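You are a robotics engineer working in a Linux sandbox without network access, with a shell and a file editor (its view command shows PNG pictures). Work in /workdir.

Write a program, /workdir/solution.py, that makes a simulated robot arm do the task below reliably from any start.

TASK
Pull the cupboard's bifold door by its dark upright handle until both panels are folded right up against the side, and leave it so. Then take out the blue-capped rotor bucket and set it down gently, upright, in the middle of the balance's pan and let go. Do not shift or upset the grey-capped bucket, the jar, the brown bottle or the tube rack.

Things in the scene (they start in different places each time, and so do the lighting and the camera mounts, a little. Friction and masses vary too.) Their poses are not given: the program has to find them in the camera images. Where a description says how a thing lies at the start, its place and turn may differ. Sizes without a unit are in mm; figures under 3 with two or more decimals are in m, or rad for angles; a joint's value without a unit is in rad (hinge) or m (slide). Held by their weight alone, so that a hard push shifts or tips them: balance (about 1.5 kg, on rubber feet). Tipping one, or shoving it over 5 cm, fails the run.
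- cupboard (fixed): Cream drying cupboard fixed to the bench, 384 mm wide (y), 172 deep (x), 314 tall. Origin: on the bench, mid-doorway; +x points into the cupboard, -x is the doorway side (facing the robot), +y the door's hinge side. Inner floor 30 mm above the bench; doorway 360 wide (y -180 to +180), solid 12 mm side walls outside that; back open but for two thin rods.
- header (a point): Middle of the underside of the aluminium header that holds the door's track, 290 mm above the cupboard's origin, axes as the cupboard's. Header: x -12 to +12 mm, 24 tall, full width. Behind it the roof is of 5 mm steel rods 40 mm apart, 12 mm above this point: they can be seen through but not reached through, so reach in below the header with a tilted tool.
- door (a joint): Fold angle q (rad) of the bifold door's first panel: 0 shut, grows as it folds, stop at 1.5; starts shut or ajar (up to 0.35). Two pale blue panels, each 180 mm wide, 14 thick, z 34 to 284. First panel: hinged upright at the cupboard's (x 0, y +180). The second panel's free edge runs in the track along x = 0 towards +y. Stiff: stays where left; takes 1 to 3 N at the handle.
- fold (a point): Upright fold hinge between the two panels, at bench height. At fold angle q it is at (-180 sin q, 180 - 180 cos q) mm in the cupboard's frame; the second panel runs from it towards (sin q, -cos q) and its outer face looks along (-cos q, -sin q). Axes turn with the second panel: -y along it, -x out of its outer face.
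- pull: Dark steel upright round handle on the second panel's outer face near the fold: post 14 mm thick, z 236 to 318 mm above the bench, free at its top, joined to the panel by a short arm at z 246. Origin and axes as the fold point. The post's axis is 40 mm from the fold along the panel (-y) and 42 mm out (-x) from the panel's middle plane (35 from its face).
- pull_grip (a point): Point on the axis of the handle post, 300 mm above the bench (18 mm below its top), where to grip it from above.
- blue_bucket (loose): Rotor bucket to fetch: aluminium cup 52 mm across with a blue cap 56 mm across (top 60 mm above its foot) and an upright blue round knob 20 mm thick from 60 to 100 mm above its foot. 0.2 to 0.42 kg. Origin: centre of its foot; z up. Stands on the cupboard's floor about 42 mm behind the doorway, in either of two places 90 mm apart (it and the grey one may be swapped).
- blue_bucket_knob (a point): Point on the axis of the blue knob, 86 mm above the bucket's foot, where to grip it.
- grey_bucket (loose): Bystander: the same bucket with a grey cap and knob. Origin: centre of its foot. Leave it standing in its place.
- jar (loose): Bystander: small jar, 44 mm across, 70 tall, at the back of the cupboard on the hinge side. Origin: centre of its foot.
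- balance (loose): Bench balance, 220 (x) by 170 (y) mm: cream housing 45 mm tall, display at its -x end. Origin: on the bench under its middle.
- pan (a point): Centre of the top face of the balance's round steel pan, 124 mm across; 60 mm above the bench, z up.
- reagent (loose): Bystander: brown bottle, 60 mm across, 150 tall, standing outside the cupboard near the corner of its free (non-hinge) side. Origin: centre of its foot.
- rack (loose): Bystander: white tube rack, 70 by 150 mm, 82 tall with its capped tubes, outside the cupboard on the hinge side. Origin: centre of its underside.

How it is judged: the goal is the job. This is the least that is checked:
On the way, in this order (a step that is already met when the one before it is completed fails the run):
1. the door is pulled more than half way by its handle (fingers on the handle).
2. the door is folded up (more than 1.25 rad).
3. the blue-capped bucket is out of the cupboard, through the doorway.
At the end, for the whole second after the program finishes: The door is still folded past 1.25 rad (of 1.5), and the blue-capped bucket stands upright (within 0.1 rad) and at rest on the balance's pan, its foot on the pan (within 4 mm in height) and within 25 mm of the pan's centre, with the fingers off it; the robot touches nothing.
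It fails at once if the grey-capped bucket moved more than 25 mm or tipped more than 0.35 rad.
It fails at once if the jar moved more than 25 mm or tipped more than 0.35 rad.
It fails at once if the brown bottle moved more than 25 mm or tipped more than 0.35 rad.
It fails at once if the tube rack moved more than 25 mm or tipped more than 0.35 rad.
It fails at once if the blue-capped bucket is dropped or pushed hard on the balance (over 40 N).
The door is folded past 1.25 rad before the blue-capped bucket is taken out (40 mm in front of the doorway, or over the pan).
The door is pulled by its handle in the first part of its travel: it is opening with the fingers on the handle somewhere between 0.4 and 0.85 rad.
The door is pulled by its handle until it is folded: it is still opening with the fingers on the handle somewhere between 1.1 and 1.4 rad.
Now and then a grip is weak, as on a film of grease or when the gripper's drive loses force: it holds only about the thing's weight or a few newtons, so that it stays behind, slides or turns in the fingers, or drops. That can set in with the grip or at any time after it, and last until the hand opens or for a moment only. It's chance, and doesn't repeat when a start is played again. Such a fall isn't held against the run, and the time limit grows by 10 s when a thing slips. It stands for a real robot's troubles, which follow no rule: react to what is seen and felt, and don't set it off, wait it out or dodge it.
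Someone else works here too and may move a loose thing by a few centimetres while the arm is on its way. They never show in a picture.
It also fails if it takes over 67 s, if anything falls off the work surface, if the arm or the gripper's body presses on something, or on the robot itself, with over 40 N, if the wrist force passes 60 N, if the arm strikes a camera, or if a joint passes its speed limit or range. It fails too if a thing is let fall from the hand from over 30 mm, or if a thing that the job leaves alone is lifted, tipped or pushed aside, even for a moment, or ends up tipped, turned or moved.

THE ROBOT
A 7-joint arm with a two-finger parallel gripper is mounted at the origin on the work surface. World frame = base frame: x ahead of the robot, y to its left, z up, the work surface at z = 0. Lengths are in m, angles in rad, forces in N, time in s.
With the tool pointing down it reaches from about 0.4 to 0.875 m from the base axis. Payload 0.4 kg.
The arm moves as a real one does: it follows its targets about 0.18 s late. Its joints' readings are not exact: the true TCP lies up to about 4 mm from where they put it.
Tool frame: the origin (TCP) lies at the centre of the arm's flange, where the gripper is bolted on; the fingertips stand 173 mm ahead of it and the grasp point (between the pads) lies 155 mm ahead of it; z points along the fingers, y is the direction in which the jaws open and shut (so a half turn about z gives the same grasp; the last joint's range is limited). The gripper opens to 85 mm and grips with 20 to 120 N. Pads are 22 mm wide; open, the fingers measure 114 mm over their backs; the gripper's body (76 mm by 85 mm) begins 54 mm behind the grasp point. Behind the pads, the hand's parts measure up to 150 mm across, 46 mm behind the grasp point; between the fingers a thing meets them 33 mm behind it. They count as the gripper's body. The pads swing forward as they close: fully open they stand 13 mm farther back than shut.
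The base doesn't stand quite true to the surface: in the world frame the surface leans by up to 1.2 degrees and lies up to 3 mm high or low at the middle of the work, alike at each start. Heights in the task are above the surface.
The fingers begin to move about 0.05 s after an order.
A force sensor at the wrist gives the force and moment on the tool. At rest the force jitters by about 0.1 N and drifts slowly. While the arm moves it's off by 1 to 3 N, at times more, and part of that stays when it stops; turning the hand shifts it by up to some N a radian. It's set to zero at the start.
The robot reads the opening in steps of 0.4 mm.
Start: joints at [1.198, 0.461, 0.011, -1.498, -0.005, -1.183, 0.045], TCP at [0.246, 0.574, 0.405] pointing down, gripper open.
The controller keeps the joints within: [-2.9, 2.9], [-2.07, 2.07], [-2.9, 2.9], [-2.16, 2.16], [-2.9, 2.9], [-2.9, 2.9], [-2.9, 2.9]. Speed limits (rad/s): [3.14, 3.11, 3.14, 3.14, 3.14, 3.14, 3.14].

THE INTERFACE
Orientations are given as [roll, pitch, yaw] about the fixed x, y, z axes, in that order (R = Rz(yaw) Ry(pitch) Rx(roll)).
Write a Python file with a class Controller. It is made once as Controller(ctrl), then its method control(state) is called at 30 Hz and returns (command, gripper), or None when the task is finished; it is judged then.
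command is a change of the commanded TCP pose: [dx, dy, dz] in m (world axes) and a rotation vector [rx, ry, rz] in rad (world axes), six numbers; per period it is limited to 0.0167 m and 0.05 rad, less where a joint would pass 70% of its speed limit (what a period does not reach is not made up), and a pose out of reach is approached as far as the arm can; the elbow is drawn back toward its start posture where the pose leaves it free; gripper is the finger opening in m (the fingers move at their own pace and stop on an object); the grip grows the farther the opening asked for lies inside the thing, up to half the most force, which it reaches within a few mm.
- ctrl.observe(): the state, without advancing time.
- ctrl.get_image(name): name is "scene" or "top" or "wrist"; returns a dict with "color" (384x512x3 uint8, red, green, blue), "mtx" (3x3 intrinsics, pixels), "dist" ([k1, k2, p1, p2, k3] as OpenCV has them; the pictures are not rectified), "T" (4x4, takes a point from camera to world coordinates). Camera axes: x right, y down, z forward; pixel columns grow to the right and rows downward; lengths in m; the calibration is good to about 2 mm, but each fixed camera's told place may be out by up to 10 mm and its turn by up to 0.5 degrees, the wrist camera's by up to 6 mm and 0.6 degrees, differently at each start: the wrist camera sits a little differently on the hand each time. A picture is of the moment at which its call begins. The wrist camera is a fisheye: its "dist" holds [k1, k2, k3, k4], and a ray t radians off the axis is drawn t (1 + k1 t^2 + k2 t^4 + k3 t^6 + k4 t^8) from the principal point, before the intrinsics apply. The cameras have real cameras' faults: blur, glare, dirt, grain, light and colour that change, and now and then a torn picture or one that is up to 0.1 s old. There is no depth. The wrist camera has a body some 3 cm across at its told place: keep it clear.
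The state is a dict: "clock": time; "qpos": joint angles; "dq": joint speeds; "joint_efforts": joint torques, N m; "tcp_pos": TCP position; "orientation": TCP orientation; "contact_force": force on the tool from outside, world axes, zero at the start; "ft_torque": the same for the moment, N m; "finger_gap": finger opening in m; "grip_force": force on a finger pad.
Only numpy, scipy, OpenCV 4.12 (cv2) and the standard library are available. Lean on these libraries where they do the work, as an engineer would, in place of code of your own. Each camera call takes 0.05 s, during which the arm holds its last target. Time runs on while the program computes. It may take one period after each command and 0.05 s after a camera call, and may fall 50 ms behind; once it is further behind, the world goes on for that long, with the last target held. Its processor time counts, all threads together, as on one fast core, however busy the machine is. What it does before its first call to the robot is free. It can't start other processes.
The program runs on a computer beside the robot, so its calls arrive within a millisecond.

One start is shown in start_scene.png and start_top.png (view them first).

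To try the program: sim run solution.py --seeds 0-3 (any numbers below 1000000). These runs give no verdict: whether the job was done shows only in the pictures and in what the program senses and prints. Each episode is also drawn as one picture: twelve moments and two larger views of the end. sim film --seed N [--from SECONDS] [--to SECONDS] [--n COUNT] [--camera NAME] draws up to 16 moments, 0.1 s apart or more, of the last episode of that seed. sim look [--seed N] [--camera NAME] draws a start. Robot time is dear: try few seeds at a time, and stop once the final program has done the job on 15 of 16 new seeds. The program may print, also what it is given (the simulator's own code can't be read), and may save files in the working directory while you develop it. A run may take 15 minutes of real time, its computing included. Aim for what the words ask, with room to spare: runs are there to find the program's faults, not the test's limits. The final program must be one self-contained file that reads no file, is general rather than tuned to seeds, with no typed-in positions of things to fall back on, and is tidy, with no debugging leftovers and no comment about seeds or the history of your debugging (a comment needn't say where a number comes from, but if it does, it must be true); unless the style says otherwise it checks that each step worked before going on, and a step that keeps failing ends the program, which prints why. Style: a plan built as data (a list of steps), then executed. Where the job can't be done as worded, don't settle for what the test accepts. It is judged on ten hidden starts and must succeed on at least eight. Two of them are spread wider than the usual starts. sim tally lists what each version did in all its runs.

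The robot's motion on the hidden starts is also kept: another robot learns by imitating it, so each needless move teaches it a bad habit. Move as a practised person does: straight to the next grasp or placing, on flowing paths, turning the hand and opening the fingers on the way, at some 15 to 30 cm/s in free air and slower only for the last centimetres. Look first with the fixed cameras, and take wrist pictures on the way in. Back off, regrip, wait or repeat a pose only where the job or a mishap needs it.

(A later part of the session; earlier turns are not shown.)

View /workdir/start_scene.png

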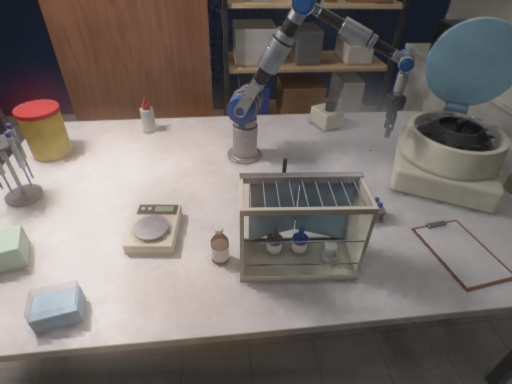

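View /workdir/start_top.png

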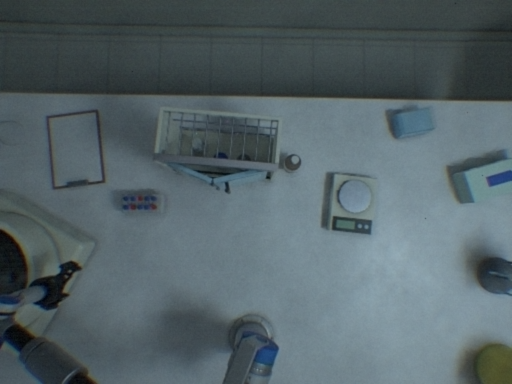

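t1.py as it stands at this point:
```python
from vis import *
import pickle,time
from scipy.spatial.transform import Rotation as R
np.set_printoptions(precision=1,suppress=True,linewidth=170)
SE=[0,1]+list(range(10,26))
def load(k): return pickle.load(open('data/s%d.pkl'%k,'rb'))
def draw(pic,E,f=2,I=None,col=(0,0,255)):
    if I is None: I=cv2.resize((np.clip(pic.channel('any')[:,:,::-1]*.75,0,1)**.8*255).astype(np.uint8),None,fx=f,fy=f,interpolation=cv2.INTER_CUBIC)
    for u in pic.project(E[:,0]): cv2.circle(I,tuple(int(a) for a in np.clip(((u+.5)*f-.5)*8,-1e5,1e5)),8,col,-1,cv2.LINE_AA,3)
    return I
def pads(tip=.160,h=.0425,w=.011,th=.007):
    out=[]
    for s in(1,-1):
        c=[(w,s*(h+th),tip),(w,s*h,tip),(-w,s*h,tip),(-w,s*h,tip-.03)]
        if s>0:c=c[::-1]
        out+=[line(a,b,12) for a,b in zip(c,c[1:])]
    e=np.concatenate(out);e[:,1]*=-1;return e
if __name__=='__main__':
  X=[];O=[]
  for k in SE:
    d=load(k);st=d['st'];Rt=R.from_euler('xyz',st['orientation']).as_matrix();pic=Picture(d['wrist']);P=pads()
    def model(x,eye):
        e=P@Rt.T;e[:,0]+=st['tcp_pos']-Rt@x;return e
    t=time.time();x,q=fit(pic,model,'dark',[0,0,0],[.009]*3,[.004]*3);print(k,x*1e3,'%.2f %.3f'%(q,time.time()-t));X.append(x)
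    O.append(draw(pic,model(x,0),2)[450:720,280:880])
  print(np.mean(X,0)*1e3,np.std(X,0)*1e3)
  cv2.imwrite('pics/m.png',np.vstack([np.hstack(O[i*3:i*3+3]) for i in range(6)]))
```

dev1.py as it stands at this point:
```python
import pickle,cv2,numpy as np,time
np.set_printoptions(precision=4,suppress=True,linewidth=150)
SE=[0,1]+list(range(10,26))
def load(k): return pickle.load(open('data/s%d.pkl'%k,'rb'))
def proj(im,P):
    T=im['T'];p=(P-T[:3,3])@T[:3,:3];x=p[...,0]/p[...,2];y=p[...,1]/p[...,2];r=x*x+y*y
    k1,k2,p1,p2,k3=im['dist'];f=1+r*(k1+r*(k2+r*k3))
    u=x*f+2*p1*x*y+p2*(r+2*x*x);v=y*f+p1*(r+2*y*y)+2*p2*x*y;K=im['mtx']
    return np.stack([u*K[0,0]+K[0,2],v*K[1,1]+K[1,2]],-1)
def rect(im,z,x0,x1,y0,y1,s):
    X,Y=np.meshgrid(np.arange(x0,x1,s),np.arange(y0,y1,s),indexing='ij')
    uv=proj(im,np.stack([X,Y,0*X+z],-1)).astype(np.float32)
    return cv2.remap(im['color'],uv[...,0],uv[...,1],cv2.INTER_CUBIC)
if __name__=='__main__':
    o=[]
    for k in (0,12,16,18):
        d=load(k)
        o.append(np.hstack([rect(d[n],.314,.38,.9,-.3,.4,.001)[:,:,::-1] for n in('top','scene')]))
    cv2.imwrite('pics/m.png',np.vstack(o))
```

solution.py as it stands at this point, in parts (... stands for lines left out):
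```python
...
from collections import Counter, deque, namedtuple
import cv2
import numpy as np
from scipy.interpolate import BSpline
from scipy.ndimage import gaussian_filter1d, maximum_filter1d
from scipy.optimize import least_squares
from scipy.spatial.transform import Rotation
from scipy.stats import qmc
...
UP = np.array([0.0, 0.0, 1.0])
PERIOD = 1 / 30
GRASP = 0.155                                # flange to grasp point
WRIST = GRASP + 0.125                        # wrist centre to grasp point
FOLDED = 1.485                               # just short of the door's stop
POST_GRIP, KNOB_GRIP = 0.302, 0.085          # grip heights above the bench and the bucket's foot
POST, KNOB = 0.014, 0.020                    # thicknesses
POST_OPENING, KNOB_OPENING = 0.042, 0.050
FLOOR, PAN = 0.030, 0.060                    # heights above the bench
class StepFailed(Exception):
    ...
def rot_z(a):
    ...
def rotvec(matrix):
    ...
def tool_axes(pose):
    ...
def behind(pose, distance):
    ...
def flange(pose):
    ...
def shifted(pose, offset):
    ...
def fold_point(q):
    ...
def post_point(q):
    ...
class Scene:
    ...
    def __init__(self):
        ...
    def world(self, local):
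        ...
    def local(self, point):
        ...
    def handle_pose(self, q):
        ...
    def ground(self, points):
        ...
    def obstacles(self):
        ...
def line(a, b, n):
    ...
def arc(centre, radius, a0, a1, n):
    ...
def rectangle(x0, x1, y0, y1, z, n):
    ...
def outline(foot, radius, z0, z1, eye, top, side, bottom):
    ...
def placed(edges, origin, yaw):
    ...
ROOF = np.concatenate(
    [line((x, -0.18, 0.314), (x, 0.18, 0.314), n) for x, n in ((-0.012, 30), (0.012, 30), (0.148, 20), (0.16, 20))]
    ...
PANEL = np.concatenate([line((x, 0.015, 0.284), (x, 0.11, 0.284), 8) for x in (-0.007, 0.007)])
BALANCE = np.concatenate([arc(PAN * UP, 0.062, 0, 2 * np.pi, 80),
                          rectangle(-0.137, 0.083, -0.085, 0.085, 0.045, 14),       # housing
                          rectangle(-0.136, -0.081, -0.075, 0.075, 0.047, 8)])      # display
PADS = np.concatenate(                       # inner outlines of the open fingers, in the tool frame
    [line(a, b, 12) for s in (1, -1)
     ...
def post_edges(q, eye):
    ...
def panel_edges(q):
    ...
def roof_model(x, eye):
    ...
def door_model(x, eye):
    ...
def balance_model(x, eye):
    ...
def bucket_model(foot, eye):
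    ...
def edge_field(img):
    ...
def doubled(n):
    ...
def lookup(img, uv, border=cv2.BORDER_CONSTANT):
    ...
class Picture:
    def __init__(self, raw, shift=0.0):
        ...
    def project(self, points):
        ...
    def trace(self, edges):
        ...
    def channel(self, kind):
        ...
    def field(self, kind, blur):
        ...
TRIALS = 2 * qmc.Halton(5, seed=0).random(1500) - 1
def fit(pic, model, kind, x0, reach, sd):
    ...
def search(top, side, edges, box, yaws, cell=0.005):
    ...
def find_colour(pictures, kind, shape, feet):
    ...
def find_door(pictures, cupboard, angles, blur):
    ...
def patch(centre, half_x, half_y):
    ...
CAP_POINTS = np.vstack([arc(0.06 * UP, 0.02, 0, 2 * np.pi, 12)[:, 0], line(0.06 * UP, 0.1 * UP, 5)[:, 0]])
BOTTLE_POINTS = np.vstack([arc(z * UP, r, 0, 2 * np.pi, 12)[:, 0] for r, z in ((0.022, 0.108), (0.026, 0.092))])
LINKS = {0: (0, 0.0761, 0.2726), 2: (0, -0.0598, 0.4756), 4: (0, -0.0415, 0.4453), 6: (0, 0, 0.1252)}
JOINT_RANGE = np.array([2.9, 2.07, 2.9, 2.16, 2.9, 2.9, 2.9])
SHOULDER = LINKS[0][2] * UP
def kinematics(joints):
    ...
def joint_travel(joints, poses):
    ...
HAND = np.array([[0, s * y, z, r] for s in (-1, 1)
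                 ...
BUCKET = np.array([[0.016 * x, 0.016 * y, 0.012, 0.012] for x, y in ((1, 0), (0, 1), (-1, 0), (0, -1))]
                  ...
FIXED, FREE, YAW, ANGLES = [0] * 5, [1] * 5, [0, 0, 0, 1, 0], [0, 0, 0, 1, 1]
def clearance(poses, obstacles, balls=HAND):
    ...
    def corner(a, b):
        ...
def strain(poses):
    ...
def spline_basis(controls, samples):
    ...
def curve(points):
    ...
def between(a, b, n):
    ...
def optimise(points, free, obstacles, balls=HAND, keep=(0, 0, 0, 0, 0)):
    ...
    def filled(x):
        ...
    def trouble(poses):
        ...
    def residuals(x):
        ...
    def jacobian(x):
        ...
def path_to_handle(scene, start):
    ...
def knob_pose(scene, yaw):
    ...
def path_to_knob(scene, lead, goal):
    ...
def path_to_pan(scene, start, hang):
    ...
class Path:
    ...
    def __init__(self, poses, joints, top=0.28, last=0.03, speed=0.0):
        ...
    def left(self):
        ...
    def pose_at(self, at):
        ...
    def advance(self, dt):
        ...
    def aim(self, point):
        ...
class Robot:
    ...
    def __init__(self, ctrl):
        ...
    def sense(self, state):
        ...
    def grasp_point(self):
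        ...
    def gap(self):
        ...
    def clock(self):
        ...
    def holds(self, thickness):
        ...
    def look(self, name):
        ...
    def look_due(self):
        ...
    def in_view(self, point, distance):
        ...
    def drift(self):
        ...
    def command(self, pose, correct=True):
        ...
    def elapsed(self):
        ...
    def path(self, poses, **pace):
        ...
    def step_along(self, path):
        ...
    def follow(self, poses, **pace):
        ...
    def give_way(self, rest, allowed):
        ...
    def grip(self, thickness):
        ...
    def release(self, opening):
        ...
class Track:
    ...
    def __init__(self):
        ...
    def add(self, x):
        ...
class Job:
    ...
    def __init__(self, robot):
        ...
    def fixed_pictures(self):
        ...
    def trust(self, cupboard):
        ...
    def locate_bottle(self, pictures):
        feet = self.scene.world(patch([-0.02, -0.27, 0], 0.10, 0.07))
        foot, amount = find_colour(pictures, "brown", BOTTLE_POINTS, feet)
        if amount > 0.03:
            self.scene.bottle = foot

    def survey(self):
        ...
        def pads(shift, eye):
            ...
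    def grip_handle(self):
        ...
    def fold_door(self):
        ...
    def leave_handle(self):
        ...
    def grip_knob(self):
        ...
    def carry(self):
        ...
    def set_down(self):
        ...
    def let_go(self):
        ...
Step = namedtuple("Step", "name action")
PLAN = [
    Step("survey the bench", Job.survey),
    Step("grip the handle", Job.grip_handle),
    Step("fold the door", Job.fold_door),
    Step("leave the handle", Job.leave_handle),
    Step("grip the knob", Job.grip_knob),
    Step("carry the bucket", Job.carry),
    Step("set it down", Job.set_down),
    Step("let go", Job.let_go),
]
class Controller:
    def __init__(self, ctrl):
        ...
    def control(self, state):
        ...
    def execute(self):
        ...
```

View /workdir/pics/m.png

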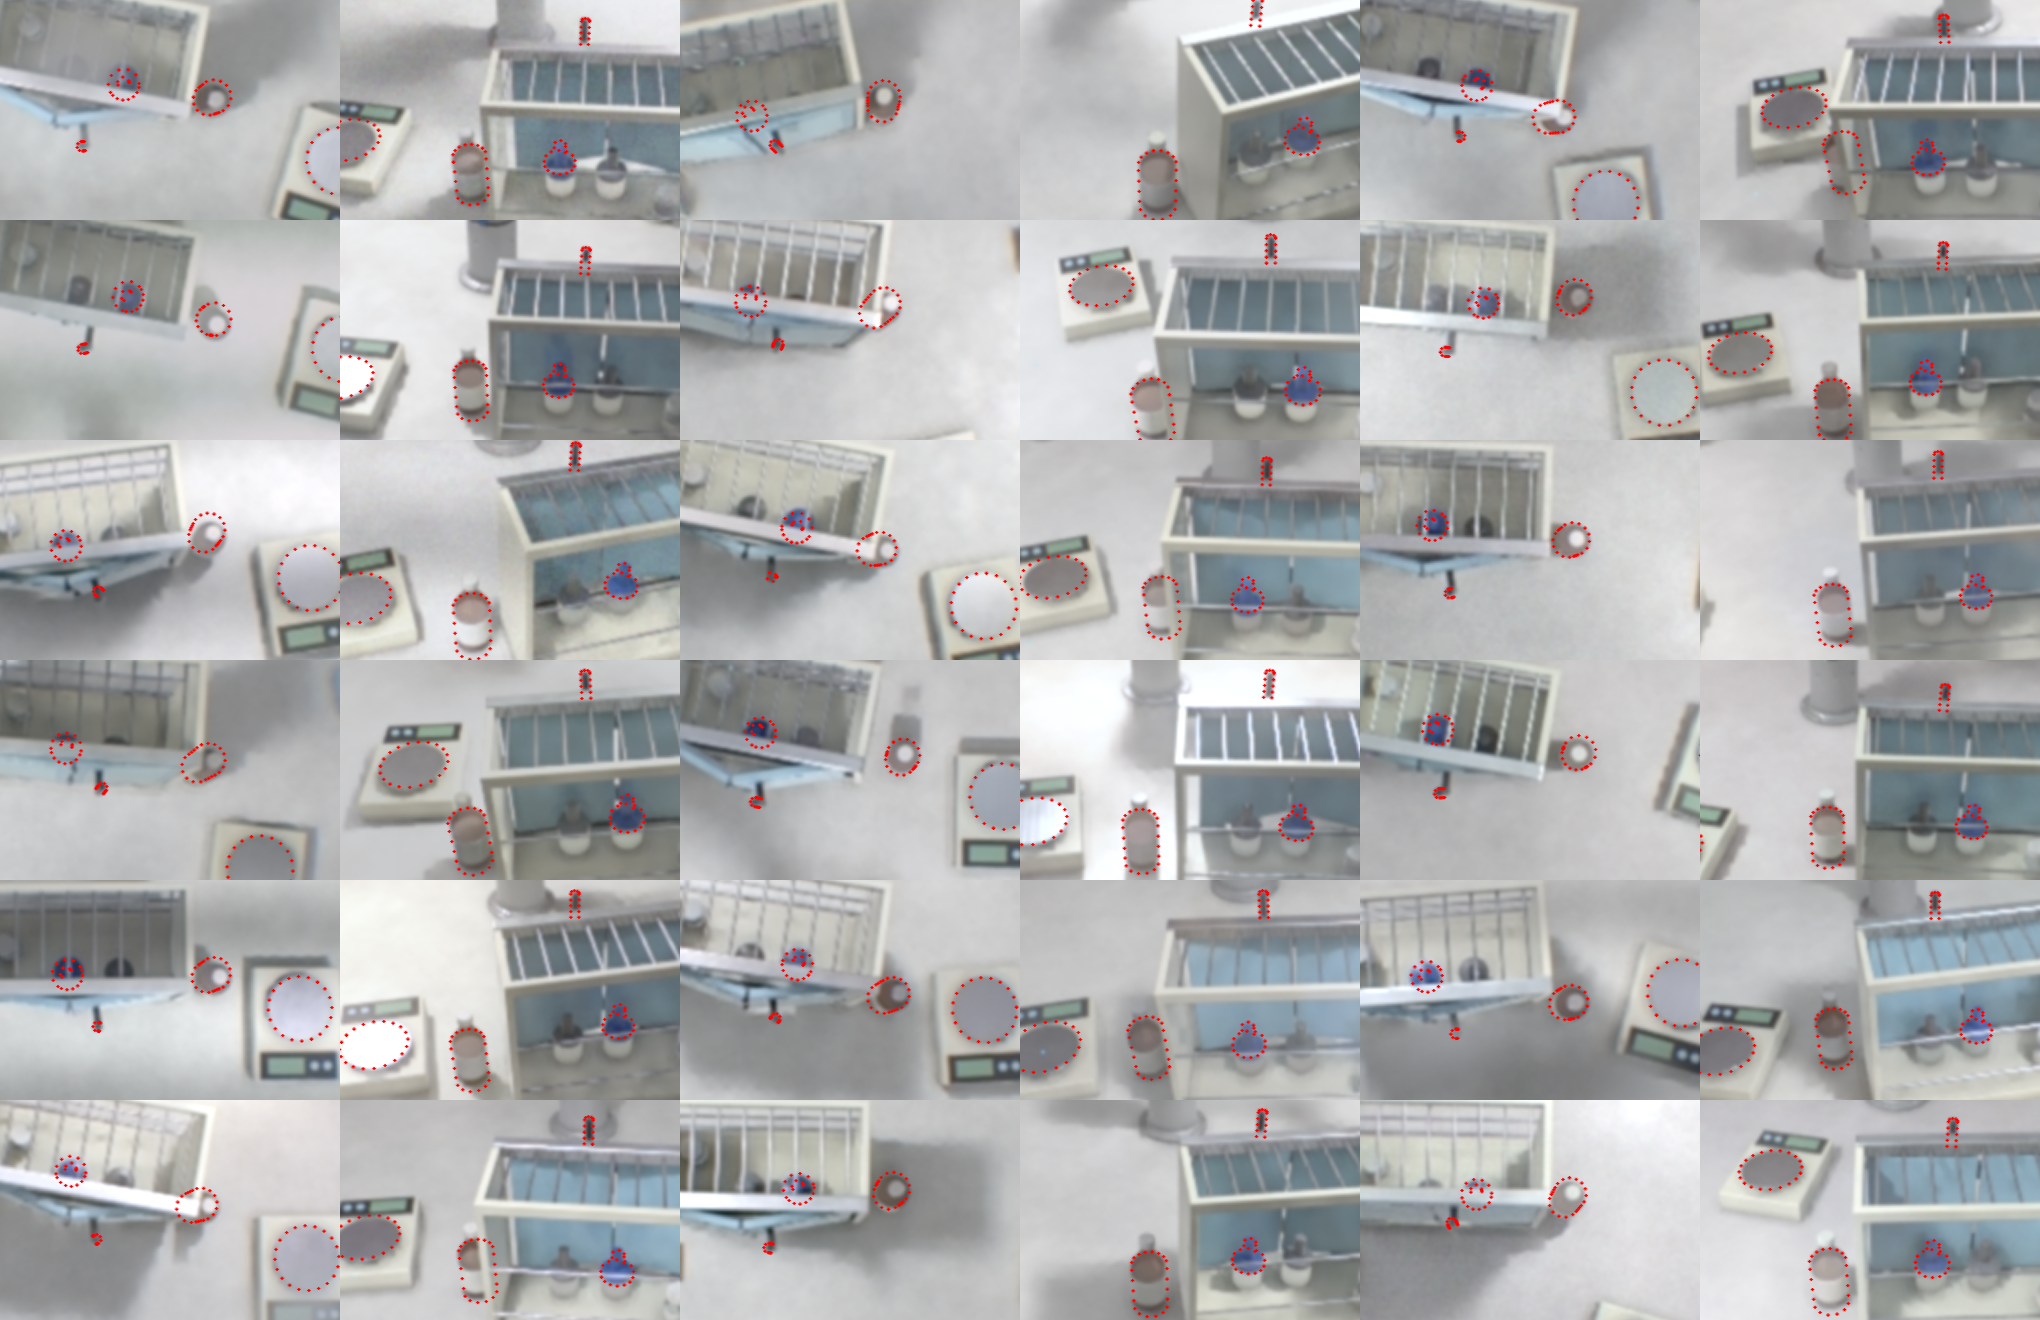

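```bash
cd /workdir; sed -i 's/patch(\[-0.02, -0.27, 0\], 0.10, 0.07)/patch([0.02, -0.28, 0], 0.11, 0.055)/; s/if amount > 0.03:/if amount > 0.02:/' solution.py
cat > dbg.py <<'E'


# ---- development logging
import pickle, time, hashlib
_L = dict(ticks=[], pics=[], fits=[], events=[])
_fit0, _Pic0, _Ctl0 = fit, Picture, Controller
class Picture(_Pic0):
    def __init__(s, raw, shift=0.0):
        super().__init__(raw, shift); s.idx = len(_L['pics']); _L['pics'].append((raw, np.array(shift), _C[0].robot.state['clock']))
def fit(pic, model, kind, x0, reach, sd):
    t = time.process_time(); r = _fit0(pic, model, kind, x0, reach, sd)
    _L['fits'].append((pic.idx, _C[0].robot.state['clock'], model.__name__, kind, np.array(x0), reach, sd, r[0], r[1], time.process_time() - t)); return r
_C = []
def _wrap(name, f):
    def g(job):
        _L['events'].append((job.robot.state['clock'], name))
        try:
            yield from f(job)
        except StepFailed as e:
            _L['events'].append((job.robot.state['clock'], 'FAIL ' + str(e))); raise
    return g
PLAN = [s._replace(action=_wrap(s.name, s.action)) for s in PLAN]
class Controller(_Ctl0):
    def __init__(s, ctrl):
        super().__init__(ctrl); _C.append(s)
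    def control(s, st):
        try:
            r = super().control(st)
        except Exception:
            import traceback; print(traceback.format_exc()); r = None
        _L['ticks'].append((st, s.robot.pose.copy(), r))
        if r is None or (st['clock'] > 60 and 'scene' not in _L):
            _L['scene'] = dict(vars(s.job.scene))
            print(' | '.join('%.1f %s' % e for e in _L['events']))
            name = hashlib.md5(_L['pics'][0][0]['T'].tobytes()).hexdigest()[:6]
            pickle.dump(_L, open('/workdir/data/r_%s.pkl' % name, 'wb')); print('LOG', name)
        return r
E
cat > go.sh <<'E'
#!/bin/bash
cd /workdir; cat solution.py dbg.py > run.py; sim run run.py --seeds $1 > out.txt 2>&1
python3 - <<'P'
import re,os
seed=None
for l in open('/workdir/out.txt'):
    m=re.match(r'seed (\d+):',l)
    if m: seed=m[1]
    m=re.search(r'LOG (\w+)',l)
    if m and os.path.exists('/workdir/data/r_%s.pkl'%m[1]): os.rename('/workdir/data/r_%s.pkl'%m[1],'/workdir/data/r%s.pkl'%seed)
P
grep -v "LOG\|printed:" out.txt
E
chmod +x go.sh; cat > show.py <<'E'
import sys,pickle,numpy as np,cv2,solution as S
from t1 import draw
from scipy.spatial.transform import Rotation as R
np.set_printoptions(precision=1,suppress=True,linewidth=200)
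L=pickle.load(open('data/r%s.pkl'%sys.argv[1],'rb'));mode=sys.argv[2];t0,t1=(float(a) for a in sys.argv[3:5]) if len(sys.argv)>4 else (0,99);ev=int(sys.argv[5]) if len(sys.argv)>5 else 1
if 't' in mode:
  for st,p,r in [a for a in L['ticks'] if t0<=a[0]['clock']<=t1][::ev]:
    Rm=R.from_euler('xyz',st['orientation']).as_matrix();g=st['tcp_pos']+.155*Rm[:,2]
    print('%.2f'%st['clock'],p[:3]*1e3,'%.2f %.2f'%tuple(p[3:]),'e',(g-p[:3])*1e3,'F',st['contact_force'],'gap %.1f gf %.0f'%(st['finger_gap']*1e3,st['grip_force']),' '.join('%.2f'%a for a in st['qpos'][2:]))
if 'f' in mode:
  for i,t,n,k,x0,_,_,x,q,dt in L['fits']:
    if t0<=t<=t1: print(i,'%.2f'%t,n,x*1e3,'q%.2f'%q,'%dms'%(dt*1e3))
if 'p' in mode:
  O=[]
  for i,(raw,sh,t) in [a for a in enumerate(L['pics']) if t0<=a[1][2]<=t1][::ev]:
    p=S.Picture(raw,sh);I=draw(p,np.zeros((0,2,3)),1.3);txt='%d %.2f'%(i,t)
    for f in L['fits']:
        if f[0]==i and hasattr(S,f[2]): draw(p,getattr(S,f[2])(f[7],p.eye),1.3,I);txt+=' q%.2f'%f[8]
    cv2.putText(I,txt,(5,22),0,.7,(0,200,0),2);O.append(I)
  while len(O)%3:O.append(O[0]*0)
  cv2.imwrite('pics/m.png',np.vstack([np.hstack(O[i:i+3]) for i in range(0,len(O),3)]))
E
./go.sh 12; python3 show.py 12 ft 0 99 3
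```

```text
seed 12: ran (18.33 s, 0.27 s of it while the program computed)
  peaks (forces smoothed over 0.04 s; joint_speed as a share of its limit): {'wrist_N': 26.72, 'joint_speed': 0.41}
    0.0 survey the bench | 0.0 grip the handle | 4.3 fold the door | 6.7 leave the handle | 6.8 grip the knob | 11.4 carry the bucket | 15.4 set it down | 15.8 let go
seed 12 drawn, picture: /workdir/pics/film_21_12.png
1 run
0.00 [245.9 574.2 248.9] 1.17 0.00 e [0. 0. 0.] F [0. 0. 0.] gap 85.4 gf 0 0.01 -1.50 -0.01 -1.18 0.05
0.43 [252.1 563.5 252.1] 1.14 0.01 e [-6.1 10.6 -3.1] F [-0.   0.1  0.1] gap 85.4 gf 0 0.01 -1.50 -0.01 -1.18 0.05
0.53 [260.5 549.  256.3] 1.09 0.02 e [-14.4  24.3  -6.4] F [-0.9  0.6 -0.4] gap 85.4 gf 0 0.01 -1.50 -0.00 -1.18 0.05
0.63 [272.8 527.7 262.6] 1.03 0.03 e [-22.7  37.3 -10.1] F [-1.6  1.5  0.3] gap 85.4 gf 0 0.00 -1.51 0.00 -1.19 0.06
0.73 [286.3 504.2 269.5] 0.97 0.05 e [-26.6  45.2 -12.5] F [-0.1  1.6 -1.6] gap 85.4 gf 0 -0.01 -1.52 0.01 -1.20 0.07
0.83 [299.9 480.6 276.3] 0.90 0.06 e [-27.2  47.8 -12.9] F [-2.6  1.8 -0.3] gap 85.4 gf 0 -0.03 -1.54 0.02 -1.22 0.09
0.93 [313.5 457.1 283.2] 0.83 0.07 e [-26.7  48.2 -12.6] F [-0.5 -0.4  1.4] gap 85.4 gf 0 -0.06 -1.55 0.03 -1.24 0.11
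1.03 [327.  433.8 289.9] 0.77 0.09 e [-26.4  48.1 -12.4] F [-1.9  2.6  0.2] gap 85.4 gf 0 -0.08 -1.56 0.04 -1.26 0.12
1.13 [340.3 410.7 296.6] 0.71 0.10 e [-26.2  47.8 -12.4] F [-1.  -0.5 -1.3] gap 85.4 gf 0 -0.10 -1.57 0.05 -1.28 0.14
1.23 [353.6 387.8 303.2] 0.64 0.11 e [-26.2  47.6 -12.4] F [ 0.2  0.4 -2. ] gap 85.4 gf 0 -0.12 -1.58 0.06 -1.30 0.15
1.33 [366.8 365.  309.7] 0.58 0.12 e [-26.1  47.3 -12.4] F [1.1 0.5 0.4] gap 85.4 gf 0 -0.14 -1.59 0.06 -1.33 0.16
1.43 [379.9 342.4 316.1] 0.52 0.13 e [-26.   47.  -12.3] F [1.2 1.3 0.8] gap 85.4 gf 0 -0.16 -1.59 0.07 -1.35 0.17
1.53 [392.9 319.8 322.5] 0.46 0.13 e [-26.   46.6 -12.2] F [-1.4  1.8  0.6] gap 85.4 gf 0 -0.18 -1.59 0.08 -1.37 0.18
1.63 [405.9 297.3 328.8] 0.40 0.14 e [-26.7  45.7 -13. ] F [-1.6 -0.7  1.4] gap 85.4 gf 0 -0.20 -1.59 0.08 -1.39 0.19
1.73 [419.  274.9 335. ] 0.35 0.15 e [-27.8  44.7 -14.1] F [-2.  -0.7 -0.2] gap 85.4 gf 0 -0.21 -1.59 0.09 -1.41 0.19
1.83 [432.  252.4 341.1] 0.29 0.15 e [-28.   44.8 -14. ] F [-0.   0.5  0.5] gap 85.4 gf 0 -0.23 -1.58 0.10 -1.42 0.20
1.93 [445.1 229.8 347.2] 0.24 0.15 e [-28.1  45.  -13.8] F [-0.5  2.6  0.8] gap 85.4 gf 0 -0.24 -1.57 0.10 -1.44 0.20
2.03 [458.2 207.1 353.2] 0.18 0.15 e [-28.3  45.3 -13.6] F [0.6 0.3 0.5] gap 85.4 gf 0 -0.26 -1.56 0.10 -1.46 0.20
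2.13 [471.5 184.3 359.1] 0.13 0.15 e [-28.7  45.6 -12.8] F [1.3 2.  0.4] gap 85.4 gf 0 -0.27 -1.54 0.11 -1.47 0.20
2.23 [484.9 161.3 364.9] 0.08 0.14 e [-29.2  46.  -11.1] F [ 1.1  2.  -1.1] gap 85.4 gf 0 -0.28 -1.53 0.11 -1.49 0.20
2.33 [498.4 138.  370.7] 0.02 0.13 e [-29.9  46.3  -8.9] F [ 0.3 -0.7 -2.1] gap 85.4 gf 0 -0.29 -1.51 0.12 -1.50 0.20
2.43 [512.1 114.4 376.2] -0.03 0.12 e [-30.4  46.9  -8. ] F [-1.1 -0.1 -2.6] gap 85.4 gf 0 -0.30 -1.49 0.12 -1.51 0.20
2.53 [526.   90.7 381.5] -0.08 0.11 e [-30.9  47.6  -7.5] F [0.4 0.2 0.4] gap 83.9 gf 0 -0.31 -1.46 0.12 -1.52 0.20
2.63 [539.9  66.8 386.3] -0.13 0.10 e [-31.2  48.   -6.7] F [-0.7  2.3 -0.6] gap 71.0 gf 0 -0.32 -1.44 0.12 -1.52 0.20
2.73 [553.9  42.9 390.2] -0.17 0.08 e [-31.5  48.3  -5.3] F [-0.5  1.5  0.3] gap 56.7 gf 0 -0.32 -1.41 0.13 -1.53 0.20
2.88 [572.7   5.4 390.5] -0.24 0.05 e [-30.9  51.1   1. ] F [-1.  -0.1 -1. ] gap 42.0 gf 0 -0.33 -1.38 0.13 -1.53 0.20
3.08 [586.4 -28.2 377.8] -0.29 0.02 e [-23.7  45.9  16.8] F [-0.2  1.2  0.4] gap 42.0 gf 0 -0.34 -1.34 0.13 -1.51 0.20
3.23 [591.6 -45.2 340.5] -0.31 0.00 e [-15.2  31.8  47.8] F [-0.5 -0.8 -1. ] gap 42.0 gf 0 -0.34 -1.33 0.13 -1.48 0.19
3.43 [590.6 -43.5 319. ] -0.31 0.00 e [-1.7  1.9 43.3] F [ 0.4  0.2 -0.7] gap 42.0 gf 0 -0.35 -1.37 0.14 -1.40 0.18
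3.58 [588.5 -39.1 300. ] -0.31 0.00 e [ 0.3 -9.  38.2] F [-0.4  0.5 -0.8] gap 42.0 gf 0 -0.34 -1.41 0.14 -1.34 0.18
3.78 [591.5 -38.3 293.5] -0.31 0.00 e [-3.  -5.1 19.8] F [-1.4 -0.5  0.3] gap 42.0 gf 0 -0.33 -1.45 0.14 -1.29 0.18
3.88 [592.4 -38.3 289.9] -0.31 0.00 e [-3.2 -1.  13.7] F [-0.9  1.6 -0.9] gap 42.0 gf 0 -0.32 -1.46 0.14 -1.27 0.19
3.98 [592.4 -38.3 287.3] -0.31 0.00 e [-0.9  1.   9. ] F [0.7 2.1 0.8] gap 42.0 gf 0 -0.31 -1.47 0.14 -1.26 0.19
4.08 [592.4 -38.3 287.3] -0.31 0.00 e [0.3 1.4 3.5] F [-0.3  2.4 -0.1] gap 40.5 gf 0 -0.30 -1.47 0.13 -1.25 0.19
4.18 [592.4 -38.3 287.3] -0.31 0.00 e [0.5 1.3 0.5] F [-0.5  1.2  0.1] gap 26.1 gf 0 -0.29 -1.48 0.13 -1.25 0.20
4.28 [591.7 -38.2 287.5] -0.31 0.00 e [ 1.4 -0.3 -0.8] F [-3.4  1.7 13.8] gap 12.9 gf 62 -0.28 -1.48 0.12 -1.24 0.20
4.38 [586.4 -37.7 288.8] -0.27 0.00 e [ 7.5 -0.9 -2. ] F [-2.   0.5 16.3] gap 12.9 gf 62 -0.27 -1.48 0.12 -1.24 0.20
4.48 [576.7 -35.8 289.2] -0.19 0.00 e [17.1 -2.8 -2.5] F [ 1.2 -0.9 12.1] gap 12.9 gf 62 -0.26 -1.48 0.11 -1.24 0.20
4.58 [566.8 -32.3 289.6] -0.11 0.00 e [21.9 -6.2 -2.9] F [ 0.8 -2.6 11.1] gap 12.9 gf 62 -0.25 -1.50 0.10 -1.24 0.16
4.68 [557.8 -27.2 289.7] -0.02 0.00 e [ 22.  -10.3  -3. ] F [ 0.5 -3.8  7.6] gap 12.9 gf 61 -0.23 -1.53 0.09 -1.23 0.11
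4.78 [549.6 -20.7 289.7] 0.06 0.00 e [ 20.1 -14.4  -3. ] F [ 0.7 -5.3  5.2] gap 12.9 gf 61 -0.21 -1.56 0.08 -1.22 0.04
4.88 [542.4 -12.7 289.7] 0.15 0.00 e [ 17.7 -18.2  -3.1] F [-2.3 -6.2  5.4] gap 12.9 gf 61 -0.20 -1.59 0.07 -1.22 -0.03
4.98 [536.3  -3.4 289.7] 0.23 0.00 e [ 15.  -21.9  -3.2] F [-3.4 -7.4  4.8] gap 12.9 gf 61 -0.18 -1.61 0.06 -1.21 -0.09
5.08 [531.1   7.1 289.7] 0.32 0.00 e [ 12.7 -25.6  -3.3] F [-5.5 -7.   4.8] gap 12.9 gf 61 -0.16 -1.64 0.05 -1.21 -0.16
5.18 [527.   18.9 289.8] 0.40 0.00 e [ 10.4 -29.4  -3.4] F [-7.5 -4.6  5.7] gap 12.9 gf 60 -0.15 -1.66 0.04 -1.20 -0.22
5.28 [523.9  31.7 290. ] 0.49 0.00 e [  7.7 -32.3  -3.6] F [-8.1 -6.   7.2] gap 12.9 gf 60 -0.13 -1.67 0.03 -1.20 -0.28
5.38 [521.9  45.5 290.2] 0.57 0.00 e [  5.  -34.5  -3.9] F [-9.8 -4.3  6.9] gap 12.9 gf 61 -0.11 -1.69 0.02 -1.20 -0.33
5.48 [520.7  60.1 290.5] 0.66 0.00 e [  2.7 -36.2  -4.1] F [-12.9  -5.9   7.2] gap 12.9 gf 61 -0.09 -1.70 0.02 -1.20 -0.39
5.58 [520.8  75.6 290.8] 0.74 0.00 e [  0.4 -37.5  -4.4] F [-11.5  -5.1   5.5] gap 12.9 gf 61 -0.07 -1.70 0.01 -1.20 -0.45
5.68 [521.8  89.3 291. ] 0.82 0.00 e [ -1.5 -35.9  -4.5] F [-11.4  -4.6   3.2] gap 12.9 gf 61 -0.05 -1.71 0.01 -1.20 -0.50
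5.78 [523.1 100.5 291.3] 0.87 0.00 e [ -2.5 -31.6  -4.8] F [-6.9 -1.8 12.2] gap 12.9 gf 62 -0.03 -1.71 0.00 -1.20 -0.55
5.88 [524.8 109.5 291.3] 0.92 0.00 e [ -3.  -26.6  -4.6] F [ 2.7 -2.4 -4.7] gap 12.9 gf 60 -0.01 -1.70 0.00 -1.19 -0.59
5.98 [526.7 116.5 290.6] 0.95 0.00 e [ -3.3 -22.3  -3.8] F [  7.5  -3.9 -14.5] gap 12.9 gf 59 0.00 -1.70 -0.00 -1.19 -0.62
6.08 [528.2 122.  290.2] 0.98 0.00 e [ -3.1 -18.8  -3.4] F [ 4.  -3.  -9.6] gap 12.9 gf 59 0.01 -1.70 -0.01 -1.19 -0.65
6.18 [529.3 126.4 290.2] 1.00 0.00 e [ -2.6 -16.   -3.4] F [ 2.  -2.4 -7.7] gap 12.9 gf 59 0.02 -1.69 -0.01 -1.19 -0.68
6.28 [530.3 129.9 290. ] 1.02 0.00 e [ -2.1 -12.8  -3.1] F [  2.6  -2.6 -10.1] gap 12.9 gf 59 0.02 -1.68 -0.01 -1.20 -0.69
6.38 [531.1 132.6 289.7] 1.03 0.00 e [ -1.6 -10.3  -2.8] F [  3.8  -3.2 -10.3] gap 12.9 gf 59 0.03 -1.68 -0.01 -1.20 -0.71
6.48 [531.2 132.5 289.4] 1.03 0.00 e [-0.7 -6.3 -2.5] F [  4.2  -3.1 -10.1] gap 12.9 gf 59 0.03 -1.67 -0.01 -1.20 -0.72
6.58 [531.3 132.4 289.2] 1.03 0.00 e [ 0.  -3.5 -2.2] F [  3.5  -4.2 -10.7] gap 12.9 gf 59 0.03 -1.67 -0.01 -1.20 -0.73
6.68 [531.4 132.4 289. ] 1.03 0.00 e [ 0.4 -1.7 -2. ] F [ 5.1 -3.9 -9.8] gap 12.9 gf 59 0.03 -1.67 -0.01 -1.20 -0.73
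6.83 [531.4 132.4 289.9] 1.03 0.00 e [-0.1  1.  -2. ] F [-0.6  0.2  0.3] gap 26.1 gf 0 0.03 -1.66 -0.01 -1.20 -0.73
6.93 [531.4 132.4 297.9] 1.03 0.00 e [ 0.1  2.6 -9.4] F [-0.3  0.9  0.3] gap 40.8 gf 0 0.03 -1.66 -0.01 -1.20 -0.73
7.03 [531.8 132.3 313.8] 0.98 0.00 e [ -0.1   2.3 -23.5] F [ 0.3  0.5 -0.7] gap 42.0 gf 0 0.03 -1.66 -0.01 -1.21 -0.73
7.13 [532.7 132.  329.5] 0.88 0.01 e [ -0.9   1.8 -33.3] F [-1.4  0.1 -0.1] gap 42.0 gf 0 0.02 -1.64 -0.01 -1.23 -0.72
7.23 [534.  131.5 339.2] 0.74 0.03 e [ -1.4   2.2 -30. ] F [-0.9 -0.6  0. ] gap 42.0 gf 0 0.02 -1.62 -0.01 -1.26 -0.67
7.33 [535.4 130.8 344.7] 0.60 0.04 e [ -1.6   3.1 -21. ] F [ 0.2 -0.6 -0.3] gap 42.0 gf 0 0.00 -1.59 -0.01 -1.30 -0.57
7.43 [537.  129.9 347.9] 0.46 0.06 e [ -2.1   3.4 -11.1] F [ 0.6 -1.9  2.1] gap 43.4 gf 0 -0.01 -1.56 -0.01 -1.34 -0.45
7.53 [538.6 128.7 349.5] 0.32 0.08 e [-2.6  3.7 -4.1] F [0.5 0.5 0.8] gap 50.0 gf 0 -0.03 -1.53 -0.00 -1.37 -0.32
7.63 [540.5 127.2 350.1] 0.18 0.09 e [-3.1  4.3 -0.9] F [-0.7  0.3  1.8] gap 50.0 gf 0 -0.04 -1.51 0.00 -1.40 -0.19
7.73 [542.5 125.4 349.9] 0.04 0.11 e [-3.6  5.1  1.2] F [-0.   0.7  0.9] gap 50.0 gf 0 -0.06 -1.48 0.02 -1.42 -0.06
7.83 [544.8 123.2 348.8] -0.10 0.13 e [-4.   5.9  2.9] F [-0.   0.9  0.1] gap 50.0 gf 0 -0.07 -1.46 0.03 -1.45 0.06
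7.93 [547.2 120.6 346.9] -0.24 0.16 e [-4.7  7.8  4.7] F [0.2 1.1 0.9] gap 50.0 gf 0 -0.09 -1.44 0.05 -1.47 0.18
8.03 [549.8 117.6 344.2] -0.37 0.18 e [-5.4 10.7  6.4] F [-0.4  0.9 -0.7] gap 50.0 gf 0 -0.10 -1.42 0.08 -1.49 0.30
8.13 [552.4 114.3 340.6] -0.51 0.20 e [-5.7 12.   8. ] F [-1.5  0.6 -0.3] gap 50.0 gf 0 -0.11 -1.41 0.11 -1.50 0.41
8.23 [555.1 110.7 336.2] -0.65 0.23 e [-5.8 12.7  9.7] F [ 1.2  2.9 -0.7] gap 50.0 gf 0 -0.12 -1.39 0.14 -1.51 0.52
8.33 [557.8 106.8 331. ] -0.79 0.26 e [-5.8 13.2 11.2] F [-0.1  0.4 -0.9] gap 50.0 gf 0 -0.14 -1.39 0.18 -1.52 0.63
8.43 [560.5 102.7 325.1] -0.92 0.29 e [-6.2 13.7 12.8] F [0.5 0.5 0.8] gap 50.0 gf 0 -0.15 -1.38 0.22 -1.52 0.73
8.53 [563.   98.3 318.4] -1.06 0.31 e [-4.7 14.3 15.7] F [-0.2  0.8 -0.6] gap 50.0 gf 0 -0.16 -1.38 0.26 -1.51 0.83
8.63 [565.5  93.8 311. ] -1.20 0.34 e [-3.5 14.9 18.1] F [0.4 1.4 0.4] gap 50.0 gf 0 -0.17 -1.39 0.30 -1.49 0.93
8.73 [568.   89.1 302.9] -1.33 0.37 e [-3.4 15.3 19.5] F [0.2 2.  0.8] gap 50.0 gf 0 -0.18 -1.41 0.35 -1.47 1.02
8.83 [570.8  84.1 294.1] -1.47 0.40 e [-3.2 15.7 19.4] F [1.2 1.3 0.5] gap 50.0 gf 0 -0.19 -1.43 0.40 -1.43 1.11
8.93 [573.8  78.9 284.6] -1.61 0.43 e [-3.4 16.2 17.9] F [ 0.3 -0.9  0.9] gap 50.0 gf 0 -0.20 -1.47 0.44 -1.39 1.19
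9.03 [577.2  73.5 274.4] -1.74 0.46 e [-4.  16.8 18.1] F [1.5 0.2 0.7] gap 50.0 gf 0 -0.21 -1.50 0.49 -1.33 1.27
9.13 [581.3  67.7 263.4] -1.88 0.50 e [-4.8 17.3 19.8] F [ 2.1 -0.3 -1.4] gap 50.0 gf 0 -0.22 -1.55 0.54 -1.27 1.34
9.23 [586.2  61.6 251.6] -2.02 0.53 e [-6.1 18.1 21.7] F [0.9 0.  0.5] gap 50.0 gf 0 -0.22 -1.59 0.59 -1.20 1.41
9.33 [592.6  55.  238.7] -2.16 0.56 e [-8.1 19.1 23.9] F [0.4 0.1 0.4] gap 50.0 gf 0 -0.23 -1.64 0.64 -1.11 1.48
9.53 [602.   47.5 224.7] -2.29 0.58 e [-8.8 15.8 17.9] F [ 0.9 -0.3 -0.3] gap 50.0 gf 0 -0.24 -1.72 0.73 -0.96 1.57
9.68 [615.1  39.  209.2] -2.43 0.61 e [-14.5  17.8  21.6] F [ 1.3 -0.5 -0.4] gap 50.0 gf 0 -0.24 -1.76 0.79 -0.87 1.62
9.88 [632.2  29.6 191.7] -2.57 0.64 e [-17.3  14.7  27.3] F [ 0.1 -0.8  1. ] gap 50.0 gf 0 -0.24 -1.81 0.86 -0.74 1.67
10.03 [653.2  19.4 172.3] -2.71 0.66 e [-25.   16.9  33.7] F [ 1.3 -0.9  1. ] gap 50.0 gf 0 -0.23 -1.83 0.92 -0.65 1.71
10.23 [671.7  11.8 155.2] -2.81 0.67 e [-21.2  13.4  30. ] F [ 2.3 -1.2 -1.4] gap 50.0 gf 0 -0.21 -1.84 1.00 -0.51 1.76
10.38 [691.5   6.  135. ] -2.93 0.68 e [-26.1  12.   32.6] F [ 0.7 -0.1  0.9] gap 50.0 gf 0 -0.19 -1.84 1.05 -0.42 1.79
10.58 [703.1   4.7 122.6] -2.99 0.68 e [-18.    2.4  23.4] F [ 1.5 -0.8 -0.6] gap 50.0 gf 0 -0.18 -1.83 1.09 -0.31 1.85
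10.73 [715.7   4.9 109.1] -3.04 0.68 e [-17.7  -1.1  22.7] F [-0.3 -1.6  0.6] gap 50.0 gf 0 -0.17 -1.81 1.10 -0.25 1.91
10.93 [721.9   5.3 102.8] -3.07 0.68 e [-9.7  2.3 13.7] F [ 0.5  0.3 -0.1] gap 50.0 gf 0 -0.18 -1.78 1.10 -0.20 2.00
11.03 [723.6   5.4 100.7] -3.08 0.68 e [-5.8  2.3  9.8] F [ 1.2 -0.1  0.7] gap 50.0 gf 0 -0.19 -1.77 1.09 -0.19 2.04
11.13 [723.6   5.3 101. ] -3.08 0.68 e [0.5 0.6 7.1] F [ 1.2 -3.  11.8] gap 48.6 gf 5 -0.20 -1.75 1.07 -0.17 2.08
11.23 [723.6   5.  102. ] -3.08 0.68 e [ 5.4 -2.   7.7] F [ 2.4 -1.1 19.7] gap 34.2 gf 9 -0.20 -1.74 1.05 -0.16 2.11
11.33 [723.7   4.9 103.5] -3.08 0.68 e [ 7.6 -2.5  7.8] F [ 2.3 -0.4 21.5] gap 19.5 gf 21 -0.19 -1.74 1.03 -0.15 2.13
11.48 [710.8   6.6 119.3] -3.08 0.69 e [21.6 -3.8 -8. ] F [-2.5 -2.6 26.2] gap 18.4 gf 61 -0.19 -1.74 0.99 -0.15 2.16
11.68 [690.9   9.3 127.6] -3.08 0.71 e [ 30.1  -3.2 -16. ] F [ 1.2 -0.4 -0.1] gap 18.4 gf 63 -0.17 -1.77 0.97 -0.14 2.18
11.83 [670.2  12.1 133.7] -3.07 0.73 e [ 30.   -0.4 -17.7] F [-0.4 -0.6 -3.4] gap 18.4 gf 62 -0.09 -1.84 0.97 -0.10 2.15
12.03 [653.5  14.3 138.1] -3.07 0.74 e [ 24.1  -0.1 -12.7] F [ 0.2 -1.9 -2.8] gap 18.4 gf 62 0.05 -1.93 0.98 -0.02 2.11
12.18 [624.6  13.3 145.3] -3.06 0.73 e [ 37.    3.1 -15.2] F [ 0.  -0.4 -3.7] gap 18.4 gf 62 0.15 -1.99 0.98 0.02 2.10
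12.38 [598.9  -2.7 150.7] -3.05 0.71 e [ 37.3  19.7 -14.3] F [ 0.9 -0.5 -4.4] gap 18.4 gf 62 0.22 -2.06 0.97 0.03 2.09
12.53 [576.4 -28.3 154.7] -3.04 0.69 e [ 35.6  36.5 -11.6] F [ 1.1  1.8 -3.2] gap 18.4 gf 62 0.22 -2.11 0.96 0.00 2.08
12.73 [559.6 -51.2 157.3] -3.03 0.68 e [27. 39. -8.] F [-0.4  2.2 -2.9] gap 18.4 gf 62 0.20 -2.15 1.07 -0.07 1.91
12.88 [538.8 -82.3 160.3] -3.02 0.68 e [32.5 46.5 -8.9] F [ 1.1  0.  -1.8] gap 18.4 gf 62 0.10 -2.15 1.16 -0.14 1.78
13.08 [ 522.1 -108.3  162.5] -3.02 0.67 e [28.  42.  -7.9] F [ 0.4 -0.1 -1.9] gap 18.4 gf 62 -0.05 -2.15 1.23 -0.25 1.65
13.23 [ 502.1 -140.4  164.9] -3.01 0.67 e [32.1 49.1 -7.9] F [ 1.6 -2.1 -3.5] gap 18.4 gf 62 -0.15 -2.15 1.25 -0.32 1.58
13.43 [ 485.9 -166.7  166.6] -3.01 0.67 e [28.  45.7 -6.7] F [ 1.   0.8 -3.8] gap 18.4 gf 62 -0.24 -2.15 1.25 -0.41 1.50
13.58 [ 466.1 -199.   168.4] -3.01 0.67 e [32.3 53.  -6.9] F [ 2.5 -0.9 -3.9] gap 18.4 gf 62 -0.29 -2.15 1.25 -0.47 1.45
13.78 [ 449.9 -225.5  169.7] -3.01 0.67 e [26.2 46.5 -5.3] F [ 0.1 -0.8 -3.1] gap 18.4 gf 62 -0.33 -2.15 1.23 -0.54 1.39
13.93 [ 430.2 -257.9  170.9] -3.01 0.67 e [31.2 52.7 -2.7] F [ 0.3  0.8 -1.9] gap 18.4 gf 62 -0.35 -2.14 1.21 -0.60 1.34
14.13 [ 414.2 -284.5  171.5] -3.02 0.67 e [27.  45.4 -1.5] F [ 2.9 -0.1 -2.5] gap 18.4 gf 62 -0.39 -2.12 1.20 -0.67 1.28
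14.28 [ 395.  -316.3  171. ] -3.02 0.67 e [30.9 51.3 -0.3] F [ 0.7 -1.7 -2.1] gap 18.4 gf 62 -0.41 -2.10 1.18 -0.73 1.24
14.48 [ 383.6 -335.4  168.8] -3.02 0.67 e [22.8 37.3  2.1] F [ 0.8  1.  -2.4] gap 18.4 gf 62 -0.43 -2.06 1.17 -0.80 1.19
14.63 [ 383.1 -359.9  161.4] -3.02 0.67 e [10.2 39.8  7.9] F [ 0.3  0.7 -3.3] gap 18.4 gf 62 -0.44 -2.04 1.16 -0.84 1.16
14.83 [ 385.8 -366.7  152. ] -3.02 0.67 e [-1.4 19.2 11.6] F [ 1.2 -0.1 -2.1] gap 18.4 gf 62 -0.45 -2.00 1.16 -0.88 1.13
14.98 [ 384.6 -365.2  144.9] -3.02 0.67 e [-1.2  3.4  9.3] F [ 0.1 -1.7 -3.9] gap 18.4 gf 62 -0.44 -1.98 1.17 -0.88 1.11
15.13 [ 382.9 -363.6  144.3] -3.02 0.67 e [2.8 0.4 1.8] F [ 0.5  0.6 -4. ] gap 18.4 gf 62 -0.43 -1.98 1.19 -0.88 1.09
15.23 [ 382.6 -363.4  142.4] -3.02 0.67 e [ 3.5 -0.9  2.3] F [ 0.7 -0.7 -3.2] gap 18.4 gf 62 -0.42 -1.98 1.19 -0.88 1.08
15.33 [ 382.6 -363.4  140.6] -3.02 0.67 e [2.  0.3 2.1] F [ 0.8 -0.3 -3.2] gap 18.4 gf 62 -0.42 -1.98 1.20 -0.88 1.07
15.43 [ 382.6 -363.4  139.5] -3.02 0.68 e [1.2 1.4 1.6] F [ 0.9  0.7 -3.7] gap 18.4 gf 62 -0.41 -1.99 1.20 -0.87 1.06
15.53 [ 382.6 -363.4  138.3] -3.02 0.68 e [1.  1.6 1.8] F [ 0.8  0.  -3. ] gap 18.4 gf 62 -0.41 -1.99 1.20 -0.87 1.06
15.63 [ 382.6 -363.4  137.1] -3.02 0.68 e [0.8 1.8 1.5] F [ 0.6  0.1 -2.9] gap 18.4 gf 62 -0.41 -1.99 1.20 -0.87 1.06
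15.73 [ 382.6 -363.4  137.1] -3.02 0.68 e [0.7 1.9 0. ] F [-0.1 -0.1  1.8] gap 18.4 gf 62 -0.40 -1.99 1.21 -0.87 1.05
15.83 [ 382.6 -363.4  137.1] -3.02 0.68 e [ 1.   1.6 -0.3] F [-1.1  0.8  6.9] gap 19.9 gf 5 -0.40 -1.99 1.21 -0.87 1.05
15.93 [ 382.2 -363.4  137.6] -3.02 0.68 e [ 1.4  1.3 -1.3] F [ 0.1 -0.3  0.4] gap 34.2 gf 0 -0.40 -1.99 1.21 -0.86 1.05
16.03 [ 377.5 -364.   143.4] -3.02 0.68 e [ 6.1  2.5 -7.7] F [ 0.4 -0.1  0.6] gap 48.9 gf 0 -0.40 -1.99 1.21 -0.86 1.05
16.13 [ 367.8 -365.1  155.6] -3.02 0.68 e [ 14.2   3.8 -20.6] F [ 0.6 -0.7  0.5] gap 50.0 gf 0 -0.40 -1.99 1.20 -0.86 1.05
16.23 [ 358.5 -366.2  167.4] -3.02 0.68 e [ 19.6   7.  -29.7] F [ 1.4  0.4 -0.2] gap 50.0 gf 0 -0.40 -2.00 1.18 -0.87 1.06
16.33 [ 351.1 -367.1  176.7] -3.02 0.68 e [ 18.4   6.  -27.6] F [ 1.3 -0.3  1.3] gap 50.0 gf 0 -0.41 -2.00 1.16 -0.89 1.08
16.43 [ 345.2 -367.8  184.1] -3.02 0.68 e [ 14.8   4.  -21.4] F [ 1.3 -1.1  0.2] gap 50.0 gf 0 -0.43 -2.00 1.13 -0.91 1.10
16.53 [ 340.5 -368.3  190. ] -3.02 0.68 e [ 11.7   3.5 -16.6] F [0.3 0.6 0.2] gap 50.0 gf 0 -0.44 -2.00 1.11 -0.92 1.11
16.63 [ 339.1 -368.5  191.7] -3.02 0.68 e [  6.7   3.5 -10.8] F [0.7 0.7 0.5] gap 50.0 gf 0 -0.45 -2.00 1.09 -0.94 1.13
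16.73 [ 339.1 -368.5  191.7] -3.02 0.68 e [ 2.1  3.3 -5.6] F [ 1.  -0.3  0.5] gap 50.0 gf 0 -0.46 -2.00 1.08 -0.95 1.14
2 0.03 pads [-0.7  0.9  3.6] q1.00 17ms
0 0.03 roof_model [ 658.1    3.1   -0.  -135.2] q0.84 35ms
1 0.03 roof_model [ 670.5   -1.3   -0.  -128.6] q0.82 28ms
0 0.03 balance_model [ 375.5 -350.    -0.   209.5] q0.95 15ms
3 2.77 door_model [ 653.6   -9.8   -5.6 -115.4   82.3] q0.77 12ms
4 2.88 door_model [ 654.8  -14.6  -15.1 -136.3  102.8] q0.77 22ms
5 3.00 door_model [ 662.9  -12.5  -15.8 -137.4  169.3] q0.81 14ms
6 3.12 door_model [ 661.7   -9.2  -14.  -135.1  165.1] q0.73 18ms
7 3.23 door_model [ 660.8   -7.5  -18.6 -135.7  177.5] q0.70 20ms
8 3.35 door_model [ 659.7   -4.4  -17.4 -135.   177.1] q0.66 29ms
9 3.47 door_model [ 658.9   -3.3  -17.3 -134.3  141.1] q0.64 24ms
10 3.58 door_model [ 658.9   -2.7  -11.7 -134.4  171.3] q0.63 19ms
11 3.70 door_model [ 658.6   -3.2  -14.7 -130.6  138.1] q0.69 20ms
12 6.72 door_model [ 658.6   -1.1  -13.9 -137.5 1570.3] q0.39 37ms
13 9.33 bucket_model [715.6   0.6  17. ] q0.71 14ms
14 9.45 bucket_model [716.4   1.5  17.5] q0.78 8ms
15 9.57 bucket_model [720.2   3.   15.8] q0.59 11ms
16 9.68 bucket_model [717.1   2.   18.7] q0.67 15ms
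17 9.80 bucket_model [717.5   2.   19. ] q0.67 10ms
18 9.92 bucket_model [717.6   2.2  19.5] q0.69 14ms
19 10.03 bucket_model [717.6   2.5  19.8] q0.68 14ms
20 10.15 bucket_model [717.4   3.   20.1] q0.64 17ms
21 10.27 bucket_model [717.7   3.5  19.9] q0.60 17ms
22 10.38 bucket_model [720.    4.6  17.6] q0.53 13ms
23 10.50 bucket_model [719.3   4.6  18.8] q0.50 15ms
24 10.62 bucket_model [724.2   5.8  14.6] q0.58 16ms
25 10.73 bucket_model [723.6   5.4  15.7] q0.54 15ms
26 10.85 bucket_model [720.7   4.3  18.6] q0.58 25ms
54 14.52 balance_model [ 384.3 -368.   -13.6  196.3] q0.41 32ms
55 14.63 balance_model [ 385.9 -367.5  -15.2  194.3] q0.40 27ms
56 14.75 balance_model [ 387.2 -366.2  -15.8  196.4] q0.44 14ms
57 14.87 balance_model [ 377.7 -363.4   -7.9  198.3] q0.41 20ms
58 14.98 balance_model [ 382.6 -362.6  -10.7  197.2] q0.42 13ms
```

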